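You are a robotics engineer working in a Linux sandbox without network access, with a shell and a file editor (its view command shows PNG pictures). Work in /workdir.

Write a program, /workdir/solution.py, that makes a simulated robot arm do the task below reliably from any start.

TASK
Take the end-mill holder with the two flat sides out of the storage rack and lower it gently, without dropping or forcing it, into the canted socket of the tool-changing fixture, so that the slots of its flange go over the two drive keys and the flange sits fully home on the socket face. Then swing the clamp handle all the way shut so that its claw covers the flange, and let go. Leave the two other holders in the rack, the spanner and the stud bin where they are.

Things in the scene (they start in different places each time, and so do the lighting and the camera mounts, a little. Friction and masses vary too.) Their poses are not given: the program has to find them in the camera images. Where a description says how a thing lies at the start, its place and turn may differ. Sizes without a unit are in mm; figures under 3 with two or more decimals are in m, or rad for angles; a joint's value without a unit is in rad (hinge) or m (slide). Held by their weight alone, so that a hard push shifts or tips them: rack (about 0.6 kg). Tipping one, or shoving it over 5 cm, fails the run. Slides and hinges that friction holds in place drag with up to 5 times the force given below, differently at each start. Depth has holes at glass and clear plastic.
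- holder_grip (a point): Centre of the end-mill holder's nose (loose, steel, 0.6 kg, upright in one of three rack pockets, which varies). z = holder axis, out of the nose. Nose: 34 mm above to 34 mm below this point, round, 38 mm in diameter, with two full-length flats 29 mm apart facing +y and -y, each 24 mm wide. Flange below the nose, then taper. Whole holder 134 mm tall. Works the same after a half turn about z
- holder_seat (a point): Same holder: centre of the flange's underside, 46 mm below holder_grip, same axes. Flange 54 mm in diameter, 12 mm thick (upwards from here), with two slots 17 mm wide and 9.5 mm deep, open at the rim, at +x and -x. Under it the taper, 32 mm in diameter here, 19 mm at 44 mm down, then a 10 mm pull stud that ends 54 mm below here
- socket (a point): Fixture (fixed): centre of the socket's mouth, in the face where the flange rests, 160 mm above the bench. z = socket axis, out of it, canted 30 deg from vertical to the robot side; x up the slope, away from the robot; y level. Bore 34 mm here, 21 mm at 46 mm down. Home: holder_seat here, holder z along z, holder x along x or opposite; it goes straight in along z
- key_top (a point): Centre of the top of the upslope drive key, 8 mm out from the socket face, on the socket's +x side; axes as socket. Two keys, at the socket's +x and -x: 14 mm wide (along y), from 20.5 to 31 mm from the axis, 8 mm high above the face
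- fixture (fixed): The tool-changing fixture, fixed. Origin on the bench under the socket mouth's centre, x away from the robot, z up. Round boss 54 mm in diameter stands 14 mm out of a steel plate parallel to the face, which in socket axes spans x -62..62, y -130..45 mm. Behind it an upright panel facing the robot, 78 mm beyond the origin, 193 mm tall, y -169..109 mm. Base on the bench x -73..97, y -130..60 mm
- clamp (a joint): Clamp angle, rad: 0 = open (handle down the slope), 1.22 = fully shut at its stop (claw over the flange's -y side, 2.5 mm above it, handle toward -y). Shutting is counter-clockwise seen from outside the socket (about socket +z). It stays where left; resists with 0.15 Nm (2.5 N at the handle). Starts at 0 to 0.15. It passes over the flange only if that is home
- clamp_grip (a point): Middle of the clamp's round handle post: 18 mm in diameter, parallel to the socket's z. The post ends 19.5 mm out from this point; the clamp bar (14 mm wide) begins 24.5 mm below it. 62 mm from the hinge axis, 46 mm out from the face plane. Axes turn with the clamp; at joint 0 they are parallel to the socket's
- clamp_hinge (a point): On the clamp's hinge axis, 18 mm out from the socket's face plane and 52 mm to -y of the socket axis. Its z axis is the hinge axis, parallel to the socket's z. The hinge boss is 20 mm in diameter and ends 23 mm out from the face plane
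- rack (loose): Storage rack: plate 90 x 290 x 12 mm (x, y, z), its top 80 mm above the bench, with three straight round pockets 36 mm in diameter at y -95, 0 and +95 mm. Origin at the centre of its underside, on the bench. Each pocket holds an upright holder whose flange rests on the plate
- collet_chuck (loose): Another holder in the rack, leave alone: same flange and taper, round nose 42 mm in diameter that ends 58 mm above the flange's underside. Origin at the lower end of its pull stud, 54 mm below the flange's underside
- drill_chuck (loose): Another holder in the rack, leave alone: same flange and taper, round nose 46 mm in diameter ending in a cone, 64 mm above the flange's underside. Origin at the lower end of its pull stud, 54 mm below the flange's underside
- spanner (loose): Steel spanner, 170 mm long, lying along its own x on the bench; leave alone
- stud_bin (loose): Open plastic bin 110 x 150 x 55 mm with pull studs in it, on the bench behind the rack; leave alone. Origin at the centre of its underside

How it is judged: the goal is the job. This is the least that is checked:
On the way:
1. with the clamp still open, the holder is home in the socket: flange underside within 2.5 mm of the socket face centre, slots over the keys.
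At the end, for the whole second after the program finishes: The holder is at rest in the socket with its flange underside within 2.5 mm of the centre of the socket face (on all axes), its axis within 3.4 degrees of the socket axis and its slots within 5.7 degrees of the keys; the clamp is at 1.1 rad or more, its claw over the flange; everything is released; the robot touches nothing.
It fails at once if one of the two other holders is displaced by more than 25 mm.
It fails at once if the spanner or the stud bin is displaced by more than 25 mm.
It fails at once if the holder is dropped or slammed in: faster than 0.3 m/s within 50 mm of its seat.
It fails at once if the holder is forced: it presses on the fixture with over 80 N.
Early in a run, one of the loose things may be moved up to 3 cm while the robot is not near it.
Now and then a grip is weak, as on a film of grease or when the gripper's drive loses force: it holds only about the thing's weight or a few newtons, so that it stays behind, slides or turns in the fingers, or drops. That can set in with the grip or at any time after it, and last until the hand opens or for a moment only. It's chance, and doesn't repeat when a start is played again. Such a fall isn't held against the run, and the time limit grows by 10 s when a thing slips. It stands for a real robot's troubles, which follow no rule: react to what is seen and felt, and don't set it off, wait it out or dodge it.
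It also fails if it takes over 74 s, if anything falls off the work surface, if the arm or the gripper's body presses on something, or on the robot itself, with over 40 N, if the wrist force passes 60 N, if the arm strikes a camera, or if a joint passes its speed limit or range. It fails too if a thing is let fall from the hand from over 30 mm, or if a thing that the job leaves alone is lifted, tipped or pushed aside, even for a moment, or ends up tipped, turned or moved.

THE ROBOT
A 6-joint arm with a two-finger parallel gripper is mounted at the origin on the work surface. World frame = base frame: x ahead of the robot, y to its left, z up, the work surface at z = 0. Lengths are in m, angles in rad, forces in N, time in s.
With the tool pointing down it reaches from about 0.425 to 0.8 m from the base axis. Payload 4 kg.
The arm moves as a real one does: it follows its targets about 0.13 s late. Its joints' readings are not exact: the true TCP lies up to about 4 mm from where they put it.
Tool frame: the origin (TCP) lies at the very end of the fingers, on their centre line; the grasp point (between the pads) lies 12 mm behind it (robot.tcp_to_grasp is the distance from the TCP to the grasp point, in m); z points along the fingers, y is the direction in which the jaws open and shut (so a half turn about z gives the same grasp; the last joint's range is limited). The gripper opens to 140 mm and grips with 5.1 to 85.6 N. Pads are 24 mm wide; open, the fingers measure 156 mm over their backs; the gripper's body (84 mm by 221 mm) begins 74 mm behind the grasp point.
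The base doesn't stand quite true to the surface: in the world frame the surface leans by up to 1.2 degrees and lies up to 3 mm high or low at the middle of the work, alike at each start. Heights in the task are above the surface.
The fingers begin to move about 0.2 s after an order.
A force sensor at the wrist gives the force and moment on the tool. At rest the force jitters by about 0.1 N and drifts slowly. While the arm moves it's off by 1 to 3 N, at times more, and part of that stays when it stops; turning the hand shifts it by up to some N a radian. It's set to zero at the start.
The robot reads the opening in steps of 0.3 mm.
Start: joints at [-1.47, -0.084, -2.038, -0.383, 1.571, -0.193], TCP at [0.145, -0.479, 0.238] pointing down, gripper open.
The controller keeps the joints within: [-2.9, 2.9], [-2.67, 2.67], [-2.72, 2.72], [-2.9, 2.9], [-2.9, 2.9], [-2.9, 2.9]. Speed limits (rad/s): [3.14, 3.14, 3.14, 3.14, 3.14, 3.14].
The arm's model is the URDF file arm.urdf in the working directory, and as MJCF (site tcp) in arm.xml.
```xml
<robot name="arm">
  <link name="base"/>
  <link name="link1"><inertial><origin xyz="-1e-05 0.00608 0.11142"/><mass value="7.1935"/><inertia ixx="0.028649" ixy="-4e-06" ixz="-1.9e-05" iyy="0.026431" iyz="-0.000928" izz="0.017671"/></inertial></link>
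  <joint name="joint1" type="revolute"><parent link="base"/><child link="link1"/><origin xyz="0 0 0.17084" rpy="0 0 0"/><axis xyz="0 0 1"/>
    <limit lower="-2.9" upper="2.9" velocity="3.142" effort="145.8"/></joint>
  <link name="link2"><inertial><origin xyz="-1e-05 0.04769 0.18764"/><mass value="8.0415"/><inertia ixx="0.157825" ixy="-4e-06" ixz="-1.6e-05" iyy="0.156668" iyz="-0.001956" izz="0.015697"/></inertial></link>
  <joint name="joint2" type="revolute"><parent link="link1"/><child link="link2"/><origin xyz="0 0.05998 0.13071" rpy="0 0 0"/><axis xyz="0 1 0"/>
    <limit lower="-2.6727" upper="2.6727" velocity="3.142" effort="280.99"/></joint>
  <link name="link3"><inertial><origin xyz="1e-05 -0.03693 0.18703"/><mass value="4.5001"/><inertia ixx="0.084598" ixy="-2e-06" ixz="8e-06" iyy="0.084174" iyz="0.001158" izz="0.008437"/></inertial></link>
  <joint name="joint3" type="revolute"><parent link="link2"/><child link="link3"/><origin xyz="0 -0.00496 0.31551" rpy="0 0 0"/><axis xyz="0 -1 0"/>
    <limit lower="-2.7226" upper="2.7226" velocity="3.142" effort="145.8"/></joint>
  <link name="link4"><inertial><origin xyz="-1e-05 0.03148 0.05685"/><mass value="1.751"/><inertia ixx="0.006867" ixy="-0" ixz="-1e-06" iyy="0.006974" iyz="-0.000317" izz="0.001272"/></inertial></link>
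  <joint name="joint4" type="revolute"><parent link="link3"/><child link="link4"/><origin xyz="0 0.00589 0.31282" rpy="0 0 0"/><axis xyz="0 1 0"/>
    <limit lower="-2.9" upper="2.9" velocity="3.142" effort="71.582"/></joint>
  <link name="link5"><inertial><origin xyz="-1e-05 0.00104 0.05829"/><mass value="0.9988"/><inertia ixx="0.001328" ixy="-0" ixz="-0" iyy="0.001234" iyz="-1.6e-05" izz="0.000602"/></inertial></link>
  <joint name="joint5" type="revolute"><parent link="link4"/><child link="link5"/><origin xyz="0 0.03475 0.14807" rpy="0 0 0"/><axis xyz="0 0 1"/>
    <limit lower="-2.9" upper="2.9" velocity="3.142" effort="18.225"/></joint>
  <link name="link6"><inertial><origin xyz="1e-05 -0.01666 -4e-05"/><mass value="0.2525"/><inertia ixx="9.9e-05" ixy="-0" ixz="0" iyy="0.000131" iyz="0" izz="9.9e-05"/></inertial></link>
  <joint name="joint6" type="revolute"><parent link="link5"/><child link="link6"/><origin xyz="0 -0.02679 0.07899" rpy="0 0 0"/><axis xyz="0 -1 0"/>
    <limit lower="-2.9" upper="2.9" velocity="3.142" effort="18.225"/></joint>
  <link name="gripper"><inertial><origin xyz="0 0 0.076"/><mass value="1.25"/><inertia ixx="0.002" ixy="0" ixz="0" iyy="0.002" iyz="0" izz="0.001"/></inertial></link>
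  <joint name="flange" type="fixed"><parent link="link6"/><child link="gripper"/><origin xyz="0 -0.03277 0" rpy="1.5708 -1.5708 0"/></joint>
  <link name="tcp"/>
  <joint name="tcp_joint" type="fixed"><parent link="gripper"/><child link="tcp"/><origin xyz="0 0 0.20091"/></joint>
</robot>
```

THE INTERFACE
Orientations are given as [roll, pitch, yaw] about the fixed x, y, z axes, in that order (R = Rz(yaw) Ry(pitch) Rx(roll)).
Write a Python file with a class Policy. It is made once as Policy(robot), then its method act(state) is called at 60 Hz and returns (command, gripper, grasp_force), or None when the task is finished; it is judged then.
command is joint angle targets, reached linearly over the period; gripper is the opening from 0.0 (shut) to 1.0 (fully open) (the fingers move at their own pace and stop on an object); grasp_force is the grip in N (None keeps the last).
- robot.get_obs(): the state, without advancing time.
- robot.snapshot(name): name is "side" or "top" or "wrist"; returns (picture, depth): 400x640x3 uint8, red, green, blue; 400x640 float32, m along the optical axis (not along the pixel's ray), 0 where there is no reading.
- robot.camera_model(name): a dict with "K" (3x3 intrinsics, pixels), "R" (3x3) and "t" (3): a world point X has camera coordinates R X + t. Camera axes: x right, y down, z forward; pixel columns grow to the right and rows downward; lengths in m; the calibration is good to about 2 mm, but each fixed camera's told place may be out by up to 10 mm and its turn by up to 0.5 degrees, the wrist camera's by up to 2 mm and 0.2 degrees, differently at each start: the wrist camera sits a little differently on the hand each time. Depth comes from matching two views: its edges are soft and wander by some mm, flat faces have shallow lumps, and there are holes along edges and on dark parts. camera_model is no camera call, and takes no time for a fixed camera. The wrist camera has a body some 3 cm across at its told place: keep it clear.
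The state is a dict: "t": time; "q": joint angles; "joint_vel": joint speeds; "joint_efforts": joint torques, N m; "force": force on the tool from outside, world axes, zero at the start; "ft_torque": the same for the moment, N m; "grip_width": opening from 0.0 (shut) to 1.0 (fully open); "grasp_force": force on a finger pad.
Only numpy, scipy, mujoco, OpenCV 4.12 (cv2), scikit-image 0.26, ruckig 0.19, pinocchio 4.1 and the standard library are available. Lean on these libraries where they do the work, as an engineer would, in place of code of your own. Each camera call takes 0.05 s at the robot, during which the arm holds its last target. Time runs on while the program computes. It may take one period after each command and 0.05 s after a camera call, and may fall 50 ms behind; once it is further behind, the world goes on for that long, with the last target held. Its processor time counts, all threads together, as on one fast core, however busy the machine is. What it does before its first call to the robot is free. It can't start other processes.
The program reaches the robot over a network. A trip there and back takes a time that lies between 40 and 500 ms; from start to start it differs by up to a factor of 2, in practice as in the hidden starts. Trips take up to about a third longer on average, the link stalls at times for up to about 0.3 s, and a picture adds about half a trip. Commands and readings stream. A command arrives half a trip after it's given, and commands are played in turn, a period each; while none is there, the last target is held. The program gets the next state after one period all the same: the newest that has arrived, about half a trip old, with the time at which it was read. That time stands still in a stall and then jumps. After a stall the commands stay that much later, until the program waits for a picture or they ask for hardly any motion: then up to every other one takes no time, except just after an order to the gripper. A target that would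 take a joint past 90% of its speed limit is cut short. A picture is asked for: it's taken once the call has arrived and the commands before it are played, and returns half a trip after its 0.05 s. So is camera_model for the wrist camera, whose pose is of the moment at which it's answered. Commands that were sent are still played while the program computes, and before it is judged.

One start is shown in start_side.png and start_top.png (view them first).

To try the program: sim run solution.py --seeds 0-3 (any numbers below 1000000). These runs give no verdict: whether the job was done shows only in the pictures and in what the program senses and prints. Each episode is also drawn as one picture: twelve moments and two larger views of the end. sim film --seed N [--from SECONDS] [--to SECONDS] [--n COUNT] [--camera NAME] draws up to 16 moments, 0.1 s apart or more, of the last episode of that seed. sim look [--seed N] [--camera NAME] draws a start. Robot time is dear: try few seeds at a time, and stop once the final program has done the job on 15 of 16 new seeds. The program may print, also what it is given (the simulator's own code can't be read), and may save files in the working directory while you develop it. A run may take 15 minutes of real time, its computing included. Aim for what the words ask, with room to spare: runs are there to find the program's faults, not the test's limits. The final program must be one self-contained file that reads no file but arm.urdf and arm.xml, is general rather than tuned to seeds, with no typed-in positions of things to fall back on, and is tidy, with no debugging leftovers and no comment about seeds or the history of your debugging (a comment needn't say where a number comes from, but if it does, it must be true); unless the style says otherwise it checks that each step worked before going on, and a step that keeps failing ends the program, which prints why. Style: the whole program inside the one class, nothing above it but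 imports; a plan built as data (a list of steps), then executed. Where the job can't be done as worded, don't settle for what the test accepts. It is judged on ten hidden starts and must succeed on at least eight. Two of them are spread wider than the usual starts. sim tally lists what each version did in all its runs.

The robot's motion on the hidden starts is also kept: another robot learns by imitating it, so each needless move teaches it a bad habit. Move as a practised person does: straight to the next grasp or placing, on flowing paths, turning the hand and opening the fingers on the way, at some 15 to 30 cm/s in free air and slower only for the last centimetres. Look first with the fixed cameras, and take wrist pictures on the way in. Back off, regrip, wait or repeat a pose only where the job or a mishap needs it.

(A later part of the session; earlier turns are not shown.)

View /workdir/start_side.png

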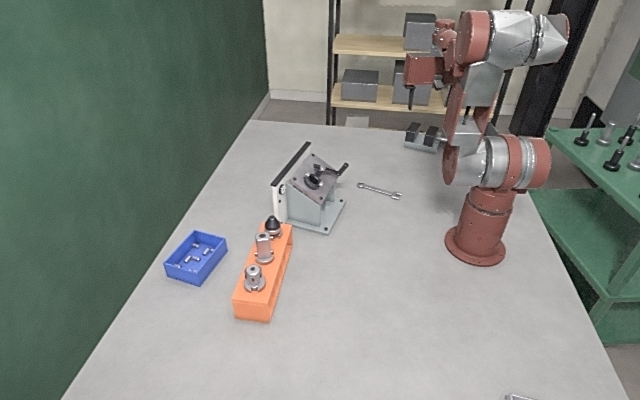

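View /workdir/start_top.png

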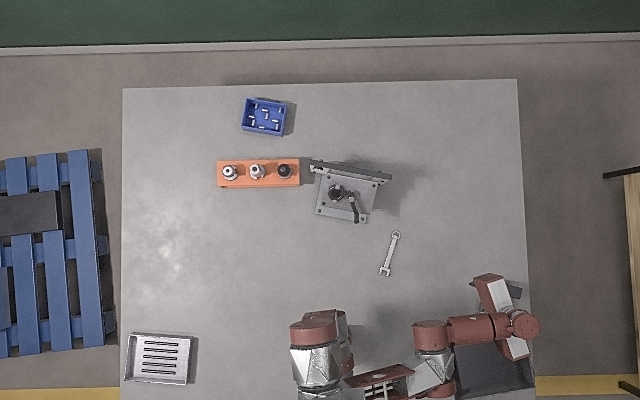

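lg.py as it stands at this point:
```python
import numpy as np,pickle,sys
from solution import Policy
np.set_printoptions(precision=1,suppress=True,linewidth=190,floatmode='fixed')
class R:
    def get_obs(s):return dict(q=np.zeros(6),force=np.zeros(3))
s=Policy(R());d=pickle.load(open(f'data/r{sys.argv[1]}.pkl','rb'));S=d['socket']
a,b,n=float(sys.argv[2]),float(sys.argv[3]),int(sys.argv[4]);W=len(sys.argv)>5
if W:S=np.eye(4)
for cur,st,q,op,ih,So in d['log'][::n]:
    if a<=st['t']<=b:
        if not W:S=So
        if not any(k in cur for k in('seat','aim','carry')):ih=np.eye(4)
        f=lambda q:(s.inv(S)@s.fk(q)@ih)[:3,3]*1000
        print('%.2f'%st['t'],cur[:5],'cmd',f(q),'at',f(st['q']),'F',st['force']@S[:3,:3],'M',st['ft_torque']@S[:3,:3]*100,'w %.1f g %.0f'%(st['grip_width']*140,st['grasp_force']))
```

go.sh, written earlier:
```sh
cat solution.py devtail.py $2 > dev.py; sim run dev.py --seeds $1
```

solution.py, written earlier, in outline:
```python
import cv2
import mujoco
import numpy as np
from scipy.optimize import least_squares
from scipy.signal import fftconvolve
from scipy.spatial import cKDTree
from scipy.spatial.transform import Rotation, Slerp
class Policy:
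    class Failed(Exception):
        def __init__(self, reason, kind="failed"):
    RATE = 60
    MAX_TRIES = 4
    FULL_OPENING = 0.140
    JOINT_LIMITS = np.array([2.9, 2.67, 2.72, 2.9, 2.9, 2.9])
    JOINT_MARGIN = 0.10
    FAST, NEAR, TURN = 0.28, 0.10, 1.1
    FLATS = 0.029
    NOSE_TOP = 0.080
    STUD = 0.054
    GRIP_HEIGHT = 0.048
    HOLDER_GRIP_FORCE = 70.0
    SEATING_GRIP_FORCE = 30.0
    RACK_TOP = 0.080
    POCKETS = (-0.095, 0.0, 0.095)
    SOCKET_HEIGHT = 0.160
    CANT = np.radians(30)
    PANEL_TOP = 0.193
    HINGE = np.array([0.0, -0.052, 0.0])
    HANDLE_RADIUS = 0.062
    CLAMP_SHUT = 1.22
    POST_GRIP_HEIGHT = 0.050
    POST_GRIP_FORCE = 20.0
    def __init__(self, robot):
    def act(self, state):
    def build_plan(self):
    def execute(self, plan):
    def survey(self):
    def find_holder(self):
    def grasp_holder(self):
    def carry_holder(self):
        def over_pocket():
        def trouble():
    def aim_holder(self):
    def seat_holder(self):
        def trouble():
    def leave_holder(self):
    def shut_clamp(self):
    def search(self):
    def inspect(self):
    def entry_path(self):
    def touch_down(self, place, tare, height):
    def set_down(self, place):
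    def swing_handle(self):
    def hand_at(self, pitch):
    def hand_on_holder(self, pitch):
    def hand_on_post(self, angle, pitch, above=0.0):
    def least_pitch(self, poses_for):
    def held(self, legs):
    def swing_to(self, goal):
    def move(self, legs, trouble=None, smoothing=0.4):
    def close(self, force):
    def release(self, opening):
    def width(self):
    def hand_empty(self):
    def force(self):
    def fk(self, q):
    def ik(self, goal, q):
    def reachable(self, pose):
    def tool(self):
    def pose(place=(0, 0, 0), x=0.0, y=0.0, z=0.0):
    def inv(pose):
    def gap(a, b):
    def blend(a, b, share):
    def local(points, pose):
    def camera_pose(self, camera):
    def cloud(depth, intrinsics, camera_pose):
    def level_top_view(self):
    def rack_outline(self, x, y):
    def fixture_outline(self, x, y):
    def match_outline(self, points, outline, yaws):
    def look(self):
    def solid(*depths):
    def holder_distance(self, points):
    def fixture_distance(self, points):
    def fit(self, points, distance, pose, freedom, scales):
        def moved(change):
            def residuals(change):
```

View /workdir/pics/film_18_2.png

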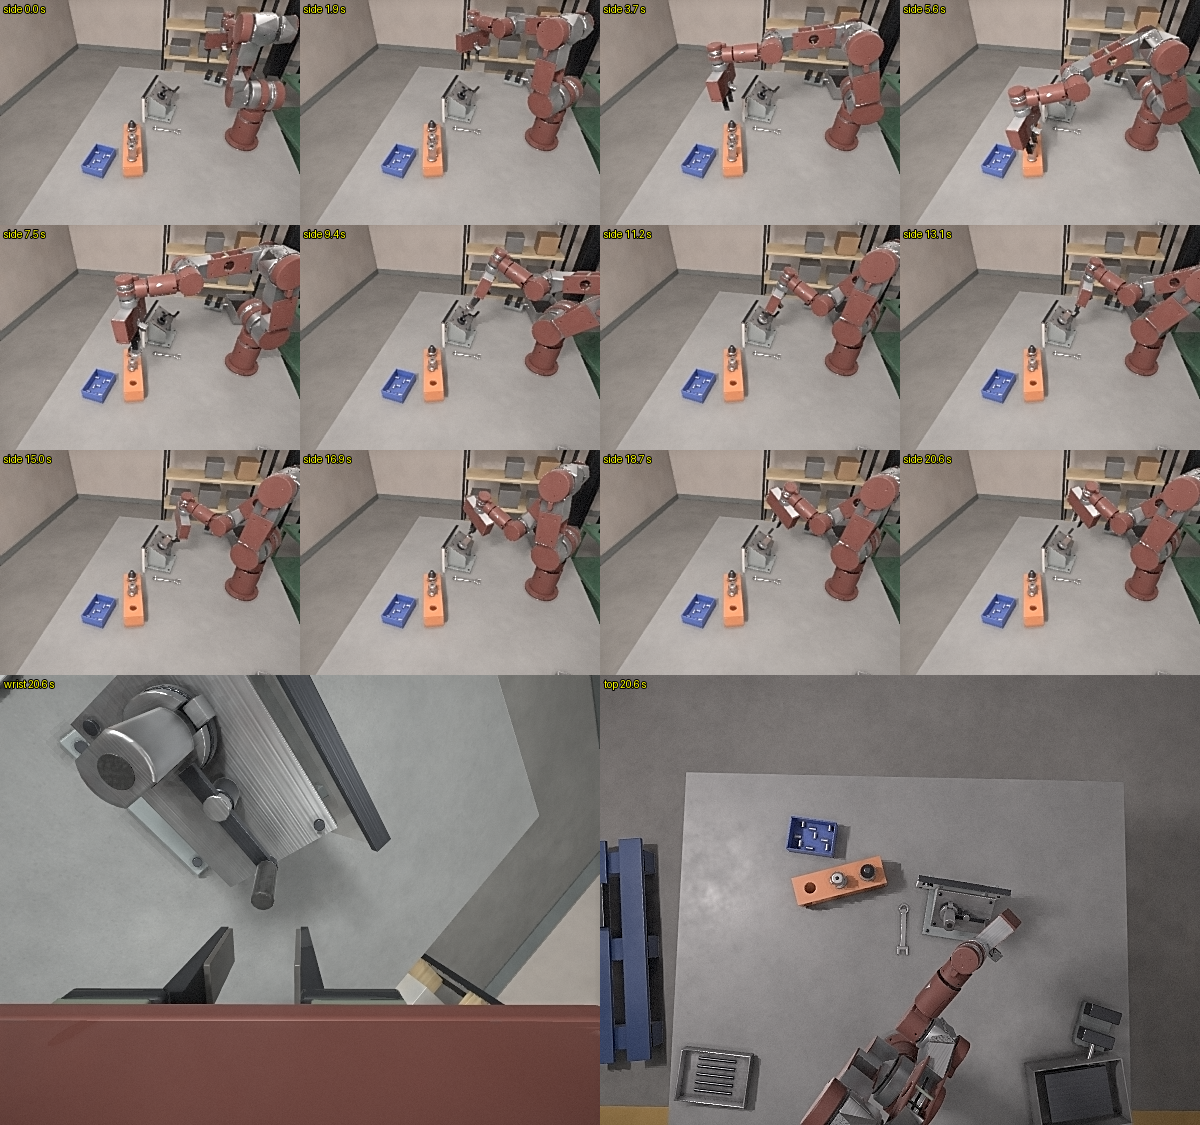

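```bash
cd /workdir; cat > inj_mu.py <<'E'
_Q=Policy
class Policy(_Q):
    def leave_holder(s):
        s.grip_force=12.
        for i in range(30): yield
        T=s.fk(s.q)
        for i in range(120):
            T[:3,3]-=s.socket[:3,2]*.004/60; s.q=s.ik(T,s.q); yield
            if i%12==0: print(i,s.force()@s.socket[:3,:3],s.state['grasp_force'])
        s.MAX_TRIES=1; raise s.Failed('end')
E
sh go.sh 5-6 inj_mu.py | grep -v drawn
python - <<'E'
import pickle,numpy as np,cv2
from solution import Policy as P
d=pickle.load(open('data/r213575021.pkl','rb'));L=d['looks'][0]
p=P.cloud(L['im'][1],L['intrinsics'],L['camera_mount'])*1000
np.set_printoptions(precision=0,suppress=True)
for z in range(-130,5,10):
    q=p[(p[:,2]>z)&(p[:,2]<z+10)]
    if len(q)>20: print(z,len(q),'x',np.percentile(q[:,0],[2,98]),'y+',np.percentile(q[q[:,1]>0,1],[2,98]),'y-',np.percentile(q[q[:,1]<0,1],[2,98]) if (q[:,1]<0).any() else '')
E
```

```text
seed 5: ran (17.95 s, 0.29 s of it while the program computed)
  peaks (forces smoothed over 0.04 s; joint_speed as a share of its limit): {'wrist_N': 34.86, 'joint_speed': 0.37}
  printed:
    0.00 survey
    0.40 find holder
         standing [ -2.2  -6.4   2.8  -0.4   0.2 -19.7]
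    3.84 grasp holder
         width 28.7
    5.61 carry holder
    7.84 aim holder
         in hand moved [-0.6 -1.7 -0.7  0.   0.1  0. ]
         socket moved [-0.4 -0.6  4.   0.1  0.3 -0.3]
         clamp -0.004
    8.33 seat holder
    seat holder: the holder was stopped 43 mm short of home
    10.28 aim holder
         in hand moved [-6.8  0.1 -2.  -0.   5.  -0. ]
         socket moved [ 0.   0.5  0.3 -0.  -0.  -0. ]
         clamp 0.001
    10.77 seat holder
    13.93 leave holder
    0 [-9.3  0.5  7.3] 12.000471353530884
    12 [-9.2  0.6  7.5] 12.001069039106369
    24 [-10.3   0.8  11.6] 12.001394927501678
    36 [-11.    1.4  15.2] 12.002301961183548
    48 [-11.2   1.4  17.8] 12.002480328083038
    60 [-10.6   1.6  18.9] 12.002246528863907
    72 [-10.4   1.6  19. ] 12.001631408929825
    84 [-9.6  1.3 18.9] 12.00067788362503
    96 [-9.6  1.5 18.9] 12.000276893377304
    108 [-9.5  1.4 19.2] 12.000054717063904
    leave holder: end
    Stopped: 'leave holder' failed 1 times.
    tag bbaca0 socket [ 672.7 -168.6  154.2] pitch 0.0 0.0
seed 6: ran (14.75 s, 0.18 s of it while the program computed)
  peaks (forces smoothed over 0.04 s; joint_speed as a share of its limit): {'wrist_N': 26.72, 'joint_speed': 0.31}
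  printed:
    0.00 survey
    0.37 find holder
         standing [ 1.5  5.2  2.1  0.4  0.1 20.6]
    4.22 grasp holder
         width 28.7
    5.99 carry holder
    8.28 aim holder
         in hand moved [ 0.4 -1.8 -0.2  0.   0.4  0. ]
         socket moved [ 0.1  3.5 -2.4  0.9  0.3 -0. ]
         clamp 0.095
    8.77 seat holder
    10.70 leave holder
    0 [-4.6  4.  12.6] 12.009670436382294
    12 [-4.8  4.  12.9] 12.011102735996246
    24 [-7.1  5.9 18.8] 12.020000517368317
    36 [-8.6  7.6 22.6] 12.014459073543549
    48 [-8.1  7.6 22.9] 12.014478743076324
    60 [-7.3  7.5 23. ] 12.014635652303696
    72 [-6.8  7.3 23.2] 12.012729048728943
    84 [-6.4  6.9 23.2] 12.013126462697983
    96 [-6.1  7.1 23.2] 12.012683898210526
    108 [-5.4  7.  23.1] 12.012762129306793
    leave holder: end
    Stopped: 'leave holder' failed 1 times.
    tag aae5d5 socket [ 675.5 -157.8  153.3] pitch 0.0 0.0
2 run
-130 19937 x [22. 24.] y+ [  2. 100.] y- [-54.  -1.]
-120 14806 x [22. 24.] y+ [  2. 107.] y- [-65.  -1.]
-110 5901 x [21. 24.] y+ [  2. 108.] y- [-72.  -2.]
-100 2268 x [15. 20.] y+ [ 24. 113.] y- [-66. -16.]
-90 547 x [ 8. 19.] y+ [ 18. 124.] y- [-72.  -8.]
-80 547 x [ 2. 13.] y+ [ 34. 116.] y- [-80. -28.]
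-70 650 x [-5. 11.] y+ [32. 77.] y- [-79. -27.]
-60 981 x [-10.  10.] y+ [32. 51.] y- [-43. -28.]
-50 632 x [-12.  11.] y+ [31. 47.] y- [-46. -28.]
-40 470 x [-17.  11.] y+ [31. 50.] y- [-37. -28.]
-30 407 x [-17.  11.] y+ [32. 42.] y- [-45. -28.]
-20 322 x [-13.  10.] y+ [31. 53.] y- [-48. -28.]
-10 170 x [-40.  10.] y+ [ 32. 162.] y- [-45. -28.]
0 46 x [-50.   9.] y+ [ 32. 253.] y- [-46. -30.]
```

```bash
cd /workdir; python lg.py bbaca0 7.8 14 4; echo; python lg.py aae5d5 8.7 11 4; sim film --seed 5 --from 8.4 --to 10.2 --n 12 --camera wrist
```

```text
7.86 aim h cmd [  0.0  20.0 110.0] at [-14.3  30.1 111.6] F [-3.2 -2.7 -6.9] M [-29.0 129.2   3.6] w 28.7 g 70
7.92 aim h cmd [  0.0  20.0 110.0] at [-10.7  23.6 107.4] F [-3.4 -2.6 -7.5] M [-28.8 139.7   3.7] w 28.7 g 70
7.99 aim h cmd [  0.0  20.0 110.0] at [ -8.1  21.1 106.0] F [-4.3 -1.7 -7.4] M [-19.2 154.7   3.4] w 28.7 g 70
8.06 aim h cmd [  0.0  20.0 110.0] at [ -4.9  20.9 107.2] F [-3.7 -0.2 -6.1] M [ -4.2 149.6   3.7] w 28.7 g 70
8.12 seat  cmd [ -0.8  19.0 105.3] at [ -2.8  20.0 104.3] F [-3.2 -0.4 -5.3] M [ -1.6 141.5   3.4] w 28.7 g 70
8.46 seat  cmd [ -0.8  18.9 105.2] at [ -0.9  19.4 105.4] F [-4.1 -0.5 -6.0] M [ -3.8 153.4   2.9] w 28.7 g 70
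8.53 seat  cmd [ -0.7  18.3 104.0] at [ -0.8  19.3 105.5] F [-3.9 -0.6 -6.6] M [-10.5 145.4   2.1] w 28.7 g 30
8.59 seat  cmd [ -0.7  16.5 100.7] at [ -0.8  19.2 105.5] F [-4.0 -0.4 -5.6] M [ -5.4 152.5   1.8] w 28.7 g 30
8.66 seat  cmd [-0.5 13.2 94.6] at [ -0.7  19.1 105.4] F [-4.4 -0.3 -5.7] M [ -2.7 154.9   2.5] w 28.7 g 30
8.72 seat  cmd [-0.4  9.0 86.7] at [  0.0  18.9 105.2] F [-2.2 -0.1 -4.5] M [  3.1 105.4   2.6] w 28.7 g 30
8.79 seat  cmd [-0.2  4.9 78.2] at [  0.2  17.8 103.2] F [-4.6  0.6 -2.7] M [ 10.2 179.6   2.4] w 28.7 g 30
8.86 seat  cmd [-0.1  2.0 70.3] at [ 0.0 15.4 98.6] F [-4.7  0.2 -4.8] M [  7.4 162.5   3.4] w 28.7 g 30
8.93 seat  cmd [-0.0  0.5 62.9] at [ 0.5 11.7 92.2] F [-3.2  0.1 -4.4] M [  2.8 146.4   2.9] w 28.7 g 30
8.99 seat  cmd [-0.0  0.0 56.1] at [-0.0  7.4 83.9] F [-4.0 -1.1 -5.1] M [ -5.3 150.5   1.8] w 28.7 g 30
9.06 seat  cmd [-0.0  0.0 49.5] at [-0.7  3.6 75.3] F [-4.2 -1.2 -5.8] M [-11.1 153.1   2.2] w 28.7 g 30
9.12 seat  cmd [-0.0  0.0 42.8] at [-0.9  1.1 67.3] F [-4.2 -0.6 -5.4] M [-11.8 152.0   2.2] w 28.7 g 30
9.18 seat  cmd [-0.0  0.0 36.2] at [-0.9 -0.1 61.0] F [-3.9 -0.6 -5.6] M [ -4.4 150.1   2.8] w 28.7 g 30
9.26 seat  cmd [-0.0  0.0 29.6] at [-0.7 -1.0 53.3] F [-4.1 -1.1 -5.6] M [ -9.4 150.8   2.3] w 28.7 g 30
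9.32 seat  cmd [-0.0  0.0 23.2] at [-0.6 -1.2 47.5] F [-3.8 -0.3 -5.5] M [ -6.4 150.9   3.6] w 28.7 g 30
9.39 seat  cmd [-0.0  0.0 19.3] at [ 5.9 -1.4 44.8] F [-1.1  1.5 19.6] M [ 44.2 115.1   1.6] w 28.7 g 30
9.46 seat  cmd [-0.0  0.0 18.6] at [12.2 -1.5 42.7] F [ 2.6  2.9 29.2] M [77.7 11.9 -0.6] w 28.7 g 30
9.53 seat  cmd [-0.0  0.0 19.6] at [17.5 -1.5 40.0] F [ 7.7  2.3 35.7] M [  82.5 -117.9    1.0] w 28.7 g 30
9.59 seat  cmd [-0.1  0.0 25.3] at [11.9 -0.7 29.9] F [9.5 0.2 0.3] M [  10.0 -244.2    5.5] w 28.7 g 70
9.66 seat  cmd [-0.0  0.0 34.8] at [ 3.5  0.0 21.0] F [ 4.2 -0.7 -8.0] M [   1.4 -166.6    2.4] w 28.7 g 70
9.72 seat  cmd [-0.0  0.0 44.8] at [ 3.8 -0.0 20.8] F [ 4.8 -0.2 -6.1] M [  -3.2 -124.8    2.9] w 28.7 g 70
9.79 seat  cmd [-0.0  0.0 54.7] at [ 3.4  0.0 22.9] F [ 5.8 -1.0 -8.5] M [  -2.3 -154.3    2.6] w 28.7 g 70
9.86 seat  cmd [-0.0  0.0 64.7] at [ 3.0  0.0 29.2] F [ 3.3 -0.3 -6.7] M [ -1.4 -67.7   3.5] w 28.7 g 70
9.93 seat  cmd [-0.1  1.2 74.3] at [ 2.2 -0.2 37.7] F [ 0.4  0.1 -6.0] M [-1.9 16.5  3.0] w 28.7 g 70
9.99 seat  cmd [-0.2  5.2 83.1] at [ 1.1 -0.6 46.9] F [-3.3 -0.3 -5.1] M [  2.2 151.2   2.9] w 28.7 g 70
10.05 seat  cmd [-0.4 10.4 91.6] at [-0.3 -0.9 54.7] F [-4.5 -0.7 -6.0] M [ -5.2 160.6   2.7] w 28.7 g 70
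10.12 seat  cmd [-0.6 15.5 99.7] at [-0.2 -0.5 65.9] F [-3.8 -1.0 -5.6] M [-13.8 151.6   2.4] w 28.7 g 70
10.19 seat  cmd [ -0.7  18.5 104.5] at [ 0.4  1.5 75.9] F [-3.5 -1.2 -5.3] M [-17.4 145.4   2.0] w 28.7 g 70
10.26 seat  cmd [ -0.8  19.0 105.3] at [ 0.3  5.5 84.8] F [-4.1 -1.8 -5.9] M [-12.1 149.5   2.4] w 28.7 g 70
10.32 aim h cmd [ -0.8  19.0 105.3] at [ 0.0 10.5 93.1] F [-4.3 -0.1 -5.1] M [ -1.6 158.3   2.2] w 28.7 g 70
10.39 aim h cmd [ -0.8  19.0 105.3] at [  0.8  15.1 100.3] F [-4.2  0.5 -4.1] M [ 13.0 152.6   3.1] w 28.7 g 70
10.46 aim h cmd [ -0.8  19.0 105.3] at [  1.5  17.3 104.4] F [-3.5  0.6 -3.8] M [ 11.2 139.8   2.3] w 28.7 g 70
10.53 aim h cmd [ -0.8  19.0 105.3] at [  0.2  17.6 104.8] F [-4.0 -0.6 -4.9] M [ -3.5 150.9   2.9] w 28.7 g 70
10.90 seat  cmd [ -7.6  18.5 103.0] at [ -7.7  18.2 102.7] F [-4.2 -0.7 -5.7] M [ -3.5 151.0   2.9] w 28.7 g 70
10.97 seat  cmd [ -7.4  18.2 102.6] at [ -7.6  18.3 102.8] F [-3.8 -0.5 -5.8] M [ -3.0 149.6   2.9] w 28.7 g 70
11.03 seat  cmd [ -7.0  17.0 100.4] at [ -7.6  18.4 102.9] F [-4.1 -0.5 -5.4] M [ -3.4 150.2   3.0] w 28.7 g 30
11.10 seat  cmd [-5.9 14.4 95.7] at [ -7.6  18.4 102.9] F [-3.9 -0.4 -5.7] M [ -3.6 150.9   2.8] w 28.7 g 30
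11.17 seat  cmd [-4.3 10.4 88.6] at [ -7.6  18.4 102.9] F [-4.4 -0.5 -5.7] M [ -4.1 160.8   1.8] w 28.7 g 30
11.23 seat  cmd [-2.5  6.1 80.3] at [ -6.0  18.3 102.7] F [-3.8  0.1 -4.9] M [  6.7 154.3   2.4] w 28.7 g 30
11.29 seat  cmd [-1.1  2.7 72.2] at [ -4.1  17.2 100.8] F [-3.9  1.0 -4.1] M [ 11.3 148.3   3.0] w 28.7 g 30
11.37 seat  cmd [-0.3  0.8 64.8] at [-2.5 13.7 95.0] F [-4.0  0.1 -4.6] M [  2.8 155.3   3.0] w 28.7 g 30
11.43 seat  cmd [-0.0  0.1 57.8] at [-1.7  9.6 87.2] F [-3.6 -0.7 -4.0] M [ -2.8 152.2   2.9] w 28.7 g 30
11.50 seat  cmd [-0.0  0.0 51.2] at [-2.1  5.6 77.9] F [-4.7 -0.5 -6.1] M [-10.4 171.0   3.0] w 28.7 g 30
11.57 seat  cmd [-0.0  0.0 44.5] at [-2.4  2.5 69.1] F [-4.5 -1.2 -6.7] M [-14.5 177.0   1.2] w 28.7 g 30
11.62 seat  cmd [-0.0  0.0 37.9] at [-2.0  1.0 62.5] F [-3.8 -1.1 -5.9] M [-11.3 174.4   2.0] w 28.7 g 30
11.70 seat  cmd [-0.0  0.0 31.3] at [-1.3  0.1 55.0] F [-3.8 -0.3 -5.4] M [ -0.9 171.0   2.5] w 28.7 g 30
11.76 seat  cmd [-0.0  0.0 24.8] at [-0.9 -0.4 49.4] F [-4.5 -1.3 -5.7] M [-10.7 173.9   3.6] w 28.7 g 30
11.83 seat  cmd [-0.0  0.0 19.0] at [-0.5 -0.2 42.1] F [-3.9 -0.5 -5.3] M [ -2.3 172.7   3.1] w 28.7 g 30
11.89 seat  cmd [-0.0  0.0 14.5] at [-0.4 -0.2 36.3] F [-3.7 -1.0 -5.5] M [ -2.6 172.9   3.3] w 28.7 g 30
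11.96 seat  cmd [-0.0  0.0 11.5] at [-0.4 -0.3 29.7] F [-4.1 -0.6 -5.7] M [ -4.8 172.1   2.4] w 28.7 g 30
12.03 seat  cmd [-0.0  0.0  9.2] at [-0.7 -0.2 22.5] F [-3.7 -0.7 -5.6] M [ -3.4 172.1   3.0] w 28.7 g 30
12.10 seat  cmd [-0.0  0.0  7.2] at [-1.0 -0.2 17.0] F [-3.8 -0.2 -6.4] M [ -3.2 173.4   2.7] w 28.7 g 30
12.17 seat  cmd [-0.0  0.0  5.3] at [-1.0 -0.2 13.0] F [-4.1 -0.6 -6.3] M [ -4.0 177.2   2.7] w 28.7 g 30
12.23 seat  cmd [-0.0  0.0  3.7] at [-0.6 -0.1 10.5] F [-3.8 -0.4 -5.8] M [ -2.8 173.6   2.5] w 28.7 g 30
12.30 seat  cmd [-0.0  0.0  2.6] at [-0.0 -0.1  8.7] F [-4.3 -0.2 -5.5] M [ -3.7 172.1   3.2] w 28.7 g 30
12.37 seat  cmd [-0.0  0.0  2.1] at [ 0.3 -0.1  6.9] F [-3.7 -0.7 -5.6] M [ -3.6 171.9   2.6] w 28.7 g 30
12.43 seat  cmd [-0.0  0.0  2.0] at [ 0.2 -0.1  5.1] F [-4.1 -0.6 -5.8] M [ -4.4 172.6   2.7] w 28.7 g 30
12.50 seat  cmd [0.0 0.0 1.9] at [-0.0 -0.0  3.5] F [-4.0 -0.6 -6.1] M [ -3.3 174.8   2.8] w 28.7 g 30
12.57 seat  cmd [-0.0  0.0  1.7] at [-0.1 -0.0  2.6] F [-4.2 -0.5 -5.9] M [ -3.6 176.5   3.2] w 28.7 g 30
12.63 seat  cmd [-0.0  0.0  1.5] at [-0.0 -0.0  2.2] F [-4.0 -0.6 -5.8] M [ -3.7 175.1   3.1] w 28.7 g 30
12.70 seat  cmd [-0.0  0.0  1.3] at [ 0.2 -0.0  2.2] F [-4.0 -0.5 -5.6] M [ -3.3 172.9   2.7] w 28.7 g 30
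12.77 seat  cmd [-0.0  0.0  1.1] at [ 0.3 -0.0  2.1] F [-4.0 -0.8 -5.3] M [ -3.6 173.0   3.1] w 28.7 g 30
12.83 seat  cmd [0.0 0.0 0.9] at [ 0.2 -0.0  1.9] F [-4.0 -0.6 -5.7] M [ -3.7 173.1   2.6] w 28.7 g 30
12.90 seat  cmd [0.0 0.0 0.7] at [ 0.1 -0.0  1.6] F [-4.3 -0.5 -5.6] M [ -2.9 174.1   2.7] w 28.7 g 30
12.97 seat  cmd [-0.0  0.0  0.5] at [ 0.1 -0.0  1.3] F [-4.1 -0.6 -5.6] M [ -3.4 173.6   2.8] w 28.7 g 30
13.03 seat  cmd [-0.0  0.0  0.3] at [ 0.1 -0.0  1.1] F [-4.1 -0.7 -5.7] M [ -4.0 173.4   2.8] w 28.7 g 30
13.10 seat  cmd [0.0 0.0 0.1] at [ 0.0 -0.0  0.9] F [-4.2 -0.4 -5.6] M [ -3.9 173.6   3.1] w 28.7 g 30
13.17 seat  cmd [-0.0  0.0 -0.1] at [0.0 0.0 0.7] F [-4.1 -0.5 -5.7] M [ -3.8 173.6   2.7] w 28.7 g 30
13.23 seat  cmd [-0.0  0.0 -0.3] at [0.0 0.0 0.5] F [-4.4 -0.6 -5.7] M [ -4.7 173.7   3.1] w 28.7 g 30
13.30 seat  cmd [-0.0  0.0 -0.5] at [0.0 0.0 0.2] F [-4.1 -0.6 -5.7] M [ -3.6 173.6   2.8] w 28.7 g 30
13.37 seat  cmd [-0.0  0.0 -0.7] at [0.0 0.0 0.0] F [-3.9 -0.6 -5.9] M [ -4.4 172.9   3.5] w 28.7 g 30
13.43 seat  cmd [-0.0  0.0 -0.9] at [ 0.0  0.0 -0.1] F [-4.0 -0.6 -5.8] M [ -4.5 173.3   3.4] w 28.7 g 30
13.50 seat  cmd [-0.0  0.0 -1.1] at [-0.0  0.0 -0.4] F [-4.1 -0.7 -5.7] M [ -3.9 175.0   3.2] w 28.7 g 30
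13.57 seat  cmd [-0.0  0.0 -1.3] at [-0.0  0.0 -0.6] F [-4.1 -0.6 -5.5] M [ -4.3 174.1   2.8] w 28.7 g 30
13.63 seat  cmd [-0.0  0.0 -1.5] at [-0.0  0.0 -0.8] F [-4.3 -0.8 -5.8] M [ -5.3 173.8   2.7] w 28.7 g 30
13.70 seat  cmd [-0.0  0.0 -1.7] at [ 0.1 -0.0 -0.9] F [-4.5 -0.4 -4.8] M [ -2.0 181.2   3.5] w 28.7 g 30
13.76 seat  cmd [-0.0  0.0 -1.9] at [ 0.3 -0.1 -0.9] F [-4.2 -0.7 -4.0] M [ -1.4 181.1   2.8] w 28.7 g 30
13.83 seat  cmd [-0.0  0.0 -2.1] at [ 0.5 -0.1 -0.9] F [-4.6 -0.5 -2.3] M [  0.1 188.7   2.4] w 28.7 g 30
13.90 seat  cmd [-0.0  0.0 -2.3] at [ 0.7 -0.1 -0.9] F [-5.2 -0.1 -0.5] M [  7.4 207.2   3.4] w 28.7 g 30
13.97 leave cmd [ 3.9  1.6 37.3] at [ 4.7  1.5 38.7] F [-6.4  0.0  2.8] M [ 17.8 239.5   3.5] w 28.7 g 30

8.87 seat  cmd [ -0.3  16.6 112.0] at [ -0.3  17.1 111.9] F [-4.2 -0.1 -5.5] M [  2.6 156.5  -5.7] w 28.7 g 70
8.93 seat  cmd [ -0.3  16.5 111.7] at [ -0.3  17.0 111.9] F [-4.1 -0.1 -5.7] M [  3.0 156.9  -5.5] w 28.7 g 70
9.00 seat  cmd [ -0.3  15.8 110.0] at [ -0.3  16.8 111.9] F [-4.1  0.1 -5.7] M [  3.0 157.3  -5.7] w 28.7 g 30
9.07 seat  cmd [ -0.2  14.1 105.8] at [ -0.3  16.7 111.9] F [-4.2  0.1 -5.8] M [  3.1 157.1  -5.1] w 28.7 g 30
9.13 seat  cmd [-0.2 11.4 98.8] at [ -0.2  16.6 111.9] F [-4.4  0.0 -5.5] M [  5.4 158.8  -6.0] w 28.7 g 30
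9.20 seat  cmd [-0.1  7.9 90.1] at [  0.9  16.3 111.6] F [-2.3  0.1 -2.7] M [13.2 97.5 -3.8] w 28.7 g 30
9.27 seat  cmd [-0.1  4.6 81.0] at [  0.8  15.1 108.8] F [-4.1  1.2 -5.3] M [ 42.2 150.7  -5.0] w 28.7 g 30
9.33 seat  cmd [-0.0  2.0 72.6] at [  0.7  12.7 103.6] F [-3.8  0.2 -4.6] M [  9.0 156.7  -4.7] w 28.7 g 30
9.40 seat  cmd [-0.0  0.6 64.9] at [ 0.6  9.8 96.1] F [-3.6  0.0 -5.3] M [  5.8 153.1  -5.0] w 28.7 g 30
9.47 seat  cmd [-0.0  0.1 57.9] at [-0.2  6.4 87.1] F [-4.2 -0.1 -5.5] M [ -1.8 156.5  -4.8] w 28.7 g 30
9.53 seat  cmd [-0.0  0.0 51.2] at [-1.0  3.1 78.1] F [-4.1 -0.6 -5.3] M [ -6.1 157.9  -3.1] w 28.7 g 30
9.60 seat  cmd [-0.0  0.0 44.6] at [-1.5  0.6 69.7] F [-4.2 -0.9 -5.8] M [-11.4 159.5  -3.3] w 28.7 g 30
9.67 seat  cmd [-0.0  0.0 37.9] at [-1.5 -0.6 62.2] F [-4.1 -0.8 -6.2] M [ -8.5 158.9  -3.0] w 28.7 g 30
9.73 seat  cmd [-0.0  0.0 31.3] at [-1.2 -0.8 55.2] F [-4.8 -0.0 -5.6] M [ -3.7 155.7  -2.5] w 28.7 g 30
9.80 seat  cmd [-0.0  0.0 24.8] at [-0.9 -0.9 48.5] F [-3.6 -0.3 -5.3] M [ -1.8 155.4  -2.7] w 28.7 g 30
9.87 seat  cmd [-0.0  0.0 19.0] at [-0.9 -1.0 41.8] F [-4.4  0.2 -5.8] M [ -1.9 156.3  -3.5] w 28.7 g 30
9.93 seat  cmd [-0.0  0.0 14.6] at [-0.9 -1.0 35.1] F [-4.3  0.1 -5.2] M [ -2.3 156.2  -3.1] w 28.7 g 30
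10.00 seat  cmd [-0.0  0.0 11.5] at [-0.3 -0.7 28.7] F [-3.2 -0.1 -5.6] M [ -1.0 118.5  -2.6] w 28.7 g 30
10.06 seat  cmd [-0.0  0.0  9.2] at [ 0.3 -0.6 23.5] F [-2.3 -0.2 -4.9] M [-3.4 90.6 -2.4] w 28.7 g 30
10.13 seat  cmd [-0.0  0.0  7.2] at [ 0.9 -0.4 17.8] F [-0.3 -0.1 -4.8] M [-3.8 45.5 -2.2] w 28.7 g 30
10.20 seat  cmd [-0.0  0.0  5.3] at [ 1.3 -0.2 14.2] F [ 0.3 -0.3 -4.6] M [-3.0 22.4 -2.1] w 28.7 g 30
10.27 seat  cmd [-0.0  0.0  3.7] at [ 1.7 -0.1 11.6] F [ 0.7  0.0 -4.3] M [-0.8  7.5 -1.2] w 28.7 g 30
10.33 seat  cmd [-0.0  0.0  2.6] at [ 1.9 -0.1  9.6] F [ 1.0 -0.2 -3.8] M [-2.9 -6.6 -2.2] w 28.7 g 30
10.40 seat  cmd [-0.0  0.0  2.1] at [ 2.1 -0.1  7.8] F [ 1.5 -0.3 -3.3] M [ -8.1 -27.1  -2.3] w 28.7 g 30
10.47 seat  cmd [-0.0  0.0  2.0] at [ 2.2 -0.1  6.2] F [ 2.7 -0.3 -3.2] M [-14.6 -56.4  -2.3] w 28.7 g 30
10.53 seat  cmd [ 0.1 -0.0  1.9] at [ 2.1 -0.1  4.8] F [ 3.2 -0.3 -3.3] M [-12.9 -57.0  -1.7] w 28.7 g 30
10.60 seat  cmd [ 0.3 -0.0  1.7] at [ 1.4 -0.1  3.4] F [ 3.1 -0.8 -3.3] M [-20.3 -63.9  -2.4] w 28.7 g 30
10.67 seat  cmd [ 0.5 -0.0  1.5] at [ 1.3 -0.1  3.0] F [ 1.9  0.2 -0.6] M [  6.6 -32.3  -2.9] w 28.7 g 30
10.73 leave cmd [-0.2  1.7 38.1] at [ 0.5  1.7 39.7] F [-0.2  1.9  3.3] M [50.6 14.0 -1.6] w 28.7 g 30
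10.80 leave cmd [-0.2  1.7 38.1] at [ 0.6  1.5 39.7] F [-1.7  2.8  6.6] M [69.8 48.9  1.0] w 28.7 g 30
10.87 leave cmd [-0.2  1.7 38.1] at [ 0.3  0.9 39.6] F [-2.9  3.4  9.8] M [ 94.3 103.0  -3.0] w 28.7 g 12
10.93 leave cmd [-0.2  1.7 38.1] at [ 0.4  0.8 39.6] F [-4.8  3.9 12.5] M [107.1 144.5  -1.2] w 28.7 g 12
11.00 leave cmd [-0.2  1.7 38.1] at [ 0.5  0.7 39.6] F [-4.4  3.8 12.6] M [109.9 136.8  -1.5] w 28.7 g 12
picture: /workdir/pics/part_0_5.png
```

View /workdir/pics/part_0_5.png

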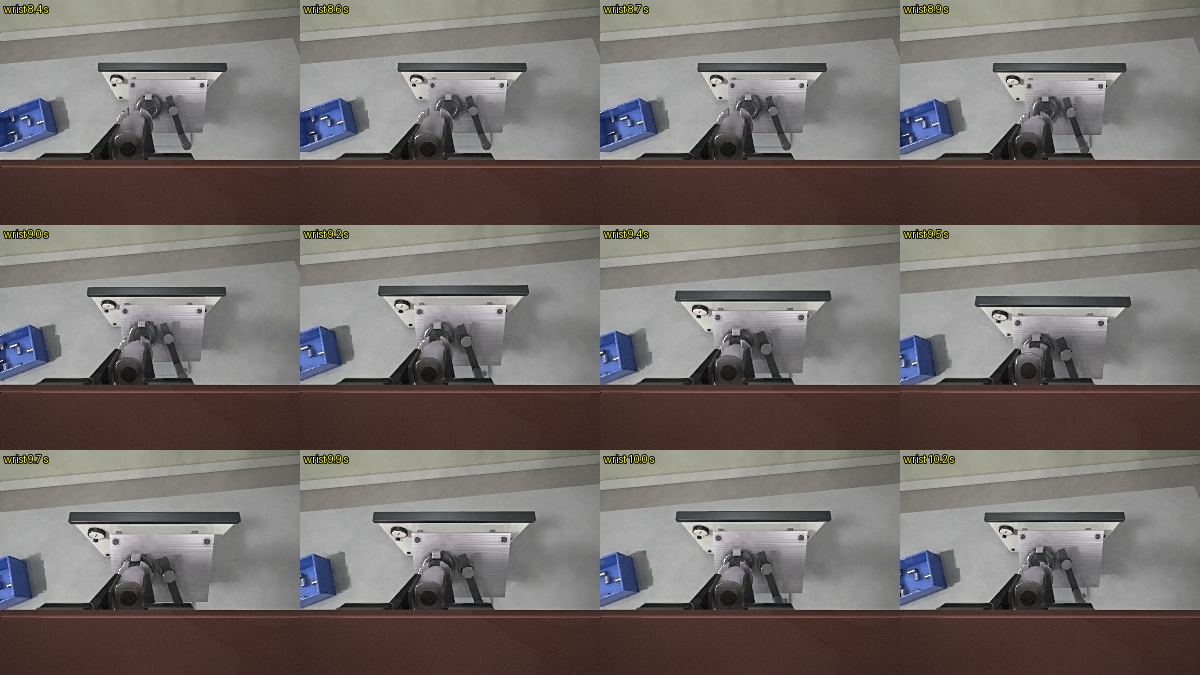

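```bash
cd /workdir; python - <<'E'
import pickle,numpy as np,cv2
d=pickle.load(open('data/rbbaca0.pkl','rb'));e=pickle.load(open('data/raae5d5.pkl','rb'))
cv2.imwrite('pics/a.png',np.hstack([cv2.resize(L['im'][0][150:300,220:360,::-1],None,fx=4,fy=4,interpolation=cv2.INTER_CUBIC) for L in d['looks'][1:3]+e['looks'][1:2]]))
E
python lg.py bbaca0 8.44 8.95 1;python lg.py aae5d5 8.95 9.35 1; sim film --seed 5 --from 8.4 --to 9.0 --n 4 --camera wrist
```

View /workdir/pics/a.png

```text
8.44 seat  cmd [ -0.8  19.0 105.3] at [ -0.9  19.4 105.4] F [-3.9 -0.5 -5.8] M [ -4.5 153.4   3.0] w 28.7 g 70
8.46 seat  cmd [ -0.8  18.9 105.2] at [ -0.9  19.4 105.4] F [-4.1 -0.5 -6.0] M [ -3.8 153.4   2.9] w 28.7 g 70
8.47 seat  cmd [ -0.7  18.8 105.0] at [ -0.9  19.4 105.4] F [-4.0 -0.4 -5.8] M [ -3.4 153.1   2.4] w 28.7 g 70
8.49 seat  cmd [ -0.7  18.7 104.8] at [ -0.9  19.3 105.4] F [-4.0 -0.5 -6.0] M [ -2.9 154.2   2.1] w 28.7 g 70
8.51 seat  cmd [ -0.7  18.5 104.5] at [ -0.8  19.4 105.5] F [-3.5 -0.4 -6.2] M [ -0.4 133.5   2.6] w 28.7 g 30
8.53 seat  cmd [ -0.7  18.3 104.0] at [ -0.8  19.3 105.5] F [-3.9 -0.6 -6.6] M [-10.5 145.4   2.1] w 28.7 g 30
8.54 seat  cmd [ -0.7  18.0 103.5] at [ -0.8  19.2 105.5] F [-4.3 -0.3 -5.3] M [ -6.7 163.2   2.3] w 28.7 g 30
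8.56 seat  cmd [ -0.7  17.6 102.7] at [ -0.8  19.2 105.5] F [-4.1 -0.1 -5.8] M [ -0.3 154.0   2.7] w 28.7 g 30
8.57 seat  cmd [ -0.7  17.1 101.8] at [ -0.8  19.2 105.5] F [-3.7 -0.3 -6.0] M [  0.3 150.2   3.5] w 28.7 g 30
8.59 seat  cmd [ -0.7  16.5 100.7] at [ -0.8  19.2 105.5] F [-4.0 -0.4 -5.6] M [ -5.4 152.5   1.8] w 28.7 g 30
8.61 seat  cmd [-0.6 15.8 99.4] at [ -0.8  19.1 105.4] F [-4.0 -0.5 -5.8] M [ -5.4 155.9   3.1] w 28.7 g 30
8.62 seat  cmd [-0.6 15.0 98.0] at [ -0.8  19.1 105.4] F [-4.1 -0.3 -5.9] M [ -2.4 155.1   2.6] w 28.7 g 30
8.63 seat  cmd [-0.6 14.2 96.4] at [ -0.8  19.1 105.4] F [-4.0 -0.4 -5.9] M [ -1.5 154.3   2.6] w 28.7 g 30
8.66 seat  cmd [-0.5 13.2 94.6] at [ -0.7  19.1 105.4] F [-4.4 -0.3 -5.7] M [ -2.7 154.9   2.5] w 28.7 g 30
8.68 seat  cmd [-0.5 12.2 92.8] at [ -0.7  19.0 105.3] F [-4.0 -0.3 -5.6] M [ -2.3 155.4   2.0] w 28.7 g 30
8.69 seat  cmd [-0.5 11.2 90.8] at [ -0.6  19.0 105.2] F [-4.1 -0.5 -5.7] M [ -0.8 155.8   2.3] w 28.7 g 30
8.71 seat  cmd [-0.4 10.1 88.8] at [ -0.5  18.9 105.2] F [-2.9 -0.7 -5.3] M [ -7.9 113.8   2.2] w 28.7 g 30
8.72 seat  cmd [-0.4  9.0 86.7] at [  0.0  18.9 105.2] F [-2.2 -0.1 -4.5] M [  3.1 105.4   2.6] w 28.7 g 30
8.74 seat  cmd [-0.3  7.9 84.5] at [  0.6  18.8 105.2] F [-1.7  0.1 -4.2] M [  7.9 101.2   2.9] w 28.7 g 30
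8.76 seat  cmd [-0.3  6.9 82.4] at [  0.8  18.5 104.9] F [-5.5  1.4 -2.4] M [ 36.7 265.1   2.1] w 28.7 g 30
8.78 seat  cmd [-0.2  5.9 80.3] at [  0.3  17.9 104.1] F [-3.9 -1.9 -6.9] M [-44.7 136.1   3.0] w 28.7 g 30
8.79 seat  cmd [-0.2  4.9 78.2] at [  0.2  17.8 103.2] F [-4.6  0.6 -2.7] M [ 10.2 179.6   2.4] w 28.7 g 30
8.81 seat  cmd [-0.2  4.0 76.2] at [ -0.0  17.5 102.1] F [-4.1  1.3 -6.9] M [ 29.1 153.6   2.7] w 28.7 g 30
8.82 seat  cmd [-0.1  3.3 74.2] at [ -0.0  16.9 101.0] F [-3.9  0.4 -4.9] M [  5.6 153.3   3.4] w 28.7 g 30
8.84 seat  cmd [-0.1  2.6 72.2] at [-0.1 16.2 99.8] F [-4.5  0.2 -4.9] M [  2.7 162.4   2.9] w 28.7 g 30
8.86 seat  cmd [-0.1  2.0 70.3] at [ 0.0 15.4 98.6] F [-4.7  0.2 -4.8] M [  7.4 162.5   3.4] w 28.7 g 30
8.88 seat  cmd [-0.1  1.5 68.4] at [ 0.2 14.6 97.2] F [-3.5  0.3 -3.8] M [  3.8 150.7   2.6] w 28.7 g 30
8.89 seat  cmd [-0.0  1.1 66.5] at [ 0.4 13.7 95.7] F [-3.3  0.2 -4.5] M [  3.5 145.7   3.3] w 28.7 g 30
8.91 seat  cmd [-0.0  0.7 64.7] at [ 0.5 12.7 94.0] F [-3.5  0.1 -4.7] M [  4.0 145.8   3.1] w 28.7 g 30
8.93 seat  cmd [-0.0  0.5 62.9] at [ 0.5 11.7 92.2] F [-3.2  0.1 -4.4] M [  2.8 146.4   2.9] w 28.7 g 30
8.94 seat  cmd [-0.0  0.3 61.2] at [ 0.4 10.6 90.2] F [-3.5  0.0 -4.4] M [ -1.7 149.3   2.6] w 28.7 g 30
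8.95 seat  cmd [ -0.3  16.4 111.5] at [ -0.3  16.9 111.9] F [-4.1  0.2 -5.7] M [  2.5 156.0  -5.6] w 28.7 g 70
8.97 seat  cmd [ -0.3  16.2 111.1] at [ -0.3  16.9 111.9] F [-4.1 -0.1 -5.6] M [  3.2 157.7  -5.6] w 28.7 g 30
8.98 seat  cmd [ -0.3  16.0 110.7] at [ -0.3  16.9 111.9] F [-4.2 -0.0 -5.5] M [  1.9 155.8  -5.1] w 28.7 g 30
9.00 seat  cmd [ -0.3  15.8 110.0] at [ -0.3  16.8 111.9] F [-4.1  0.1 -5.7] M [  3.0 157.3  -5.7] w 28.7 g 30
9.02 seat  cmd [ -0.3  15.5 109.2] at [ -0.4  16.8 111.9] F [-3.9  0.1 -5.6] M [  3.1 157.3  -5.8] w 28.7 g 30
9.03 seat  cmd [ -0.3  15.1 108.3] at [ -0.4  16.8 111.9] F [-3.9 -0.0 -5.6] M [  2.1 156.7  -5.0] w 28.7 g 30
9.05 seat  cmd [ -0.2  14.7 107.1] at [ -0.4  16.7 111.9] F [-4.1 -0.1 -5.5] M [  2.9 157.3  -5.9] w 28.7 g 30
9.07 seat  cmd [ -0.2  14.1 105.8] at [ -0.3  16.7 111.9] F [-4.2  0.1 -5.8] M [  3.1 157.1  -5.1] w 28.7 g 30
9.08 seat  cmd [ -0.2  13.5 104.3] at [ -0.3  16.7 111.9] F [-4.0  0.0 -5.6] M [  3.5 157.3  -6.1] w 28.7 g 30
9.10 seat  cmd [ -0.2  12.9 102.6] at [ -0.3  16.7 111.9] F [-4.2 -0.0 -5.6] M [  4.4 157.5  -5.3] w 28.7 g 30
9.12 seat  cmd [ -0.2  12.1 100.7] at [ -0.3  16.6 111.9] F [-4.3  0.1 -5.7] M [  5.2 158.0  -5.4] w 28.7 g 30
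9.13 seat  cmd [-0.2 11.4 98.8] at [ -0.2  16.6 111.9] F [-4.4  0.0 -5.5] M [  5.4 158.8  -6.0] w 28.7 g 30
9.15 seat  cmd [-0.2 10.5 96.7] at [ -0.1  16.5 111.8] F [-4.4  0.3 -5.2] M [  5.5 159.8  -5.5] w 28.7 g 30
9.17 seat  cmd [-0.2  9.7 94.5] at [ -0.0  16.4 111.7] F [-4.2  0.1 -5.1] M [  6.8 159.9  -5.5] w 28.7 g 30
9.18 seat  cmd [-0.2  8.8 92.3] at [  0.2  16.4 111.6] F [-3.6 -0.8 -4.3] M [ -6.9 115.9  -3.9] w 28.7 g 30
9.20 seat  cmd [-0.1  7.9 90.1] at [  0.9  16.3 111.6] F [-2.3  0.1 -2.7] M [13.2 97.5 -3.8] w 28.7 g 30
9.22 seat  cmd [-0.1  7.1 87.8] at [  1.1  16.1 111.3] F [-5.5  4.3 -2.2] M [109.0 274.6  -5.6] w 28.7 g 30
9.23 seat  cmd [-0.1  6.2 85.5] at [  0.7  15.4 110.6] F [-5.7 -2.3 -4.1] M [-48.1 184.8  -5.4] w 28.7 g 30
9.25 seat  cmd [-0.1  5.4 83.3] at [  0.7  15.3 109.8] F [-4.8 -0.3 -4.8] M [ -2.7 143.7  -4.8] w 28.7 g 30
9.27 seat  cmd [-0.1  4.6 81.0] at [  0.8  15.1 108.8] F [-4.1  1.2 -5.3] M [ 42.2 150.7  -5.0] w 28.7 g 30
9.28 seat  cmd [-0.1  3.9 78.9] at [  0.7  14.4 107.7] F [-4.2 -0.0 -4.4] M [  1.0 154.6  -4.8] w 28.7 g 30
9.29 seat  cmd [-0.1  3.2 76.7] at [  0.7  14.2 107.1] F [-4.1 -0.5 -4.7] M [ -5.3 160.3  -4.7] w 28.7 g 30
9.32 seat  cmd [-0.0  2.6 74.6] at [  0.7  13.3 105.1] F [-4.0  0.1 -4.1] M [  8.2 161.7  -4.9] w 28.7 g 30
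9.33 seat  cmd [-0.0  2.0 72.6] at [  0.7  12.7 103.6] F [-3.8  0.2 -4.6] M [  9.0 156.7  -4.7] w 28.7 g 30
9.35 seat  cmd [-0.0  1.6 70.6] at [  0.8  12.1 101.9] F [-3.6  0.4 -5.3] M [  6.9 152.0  -4.5] w 28.7 g 30
picture: /workdir/pics/part_1_5.png
```

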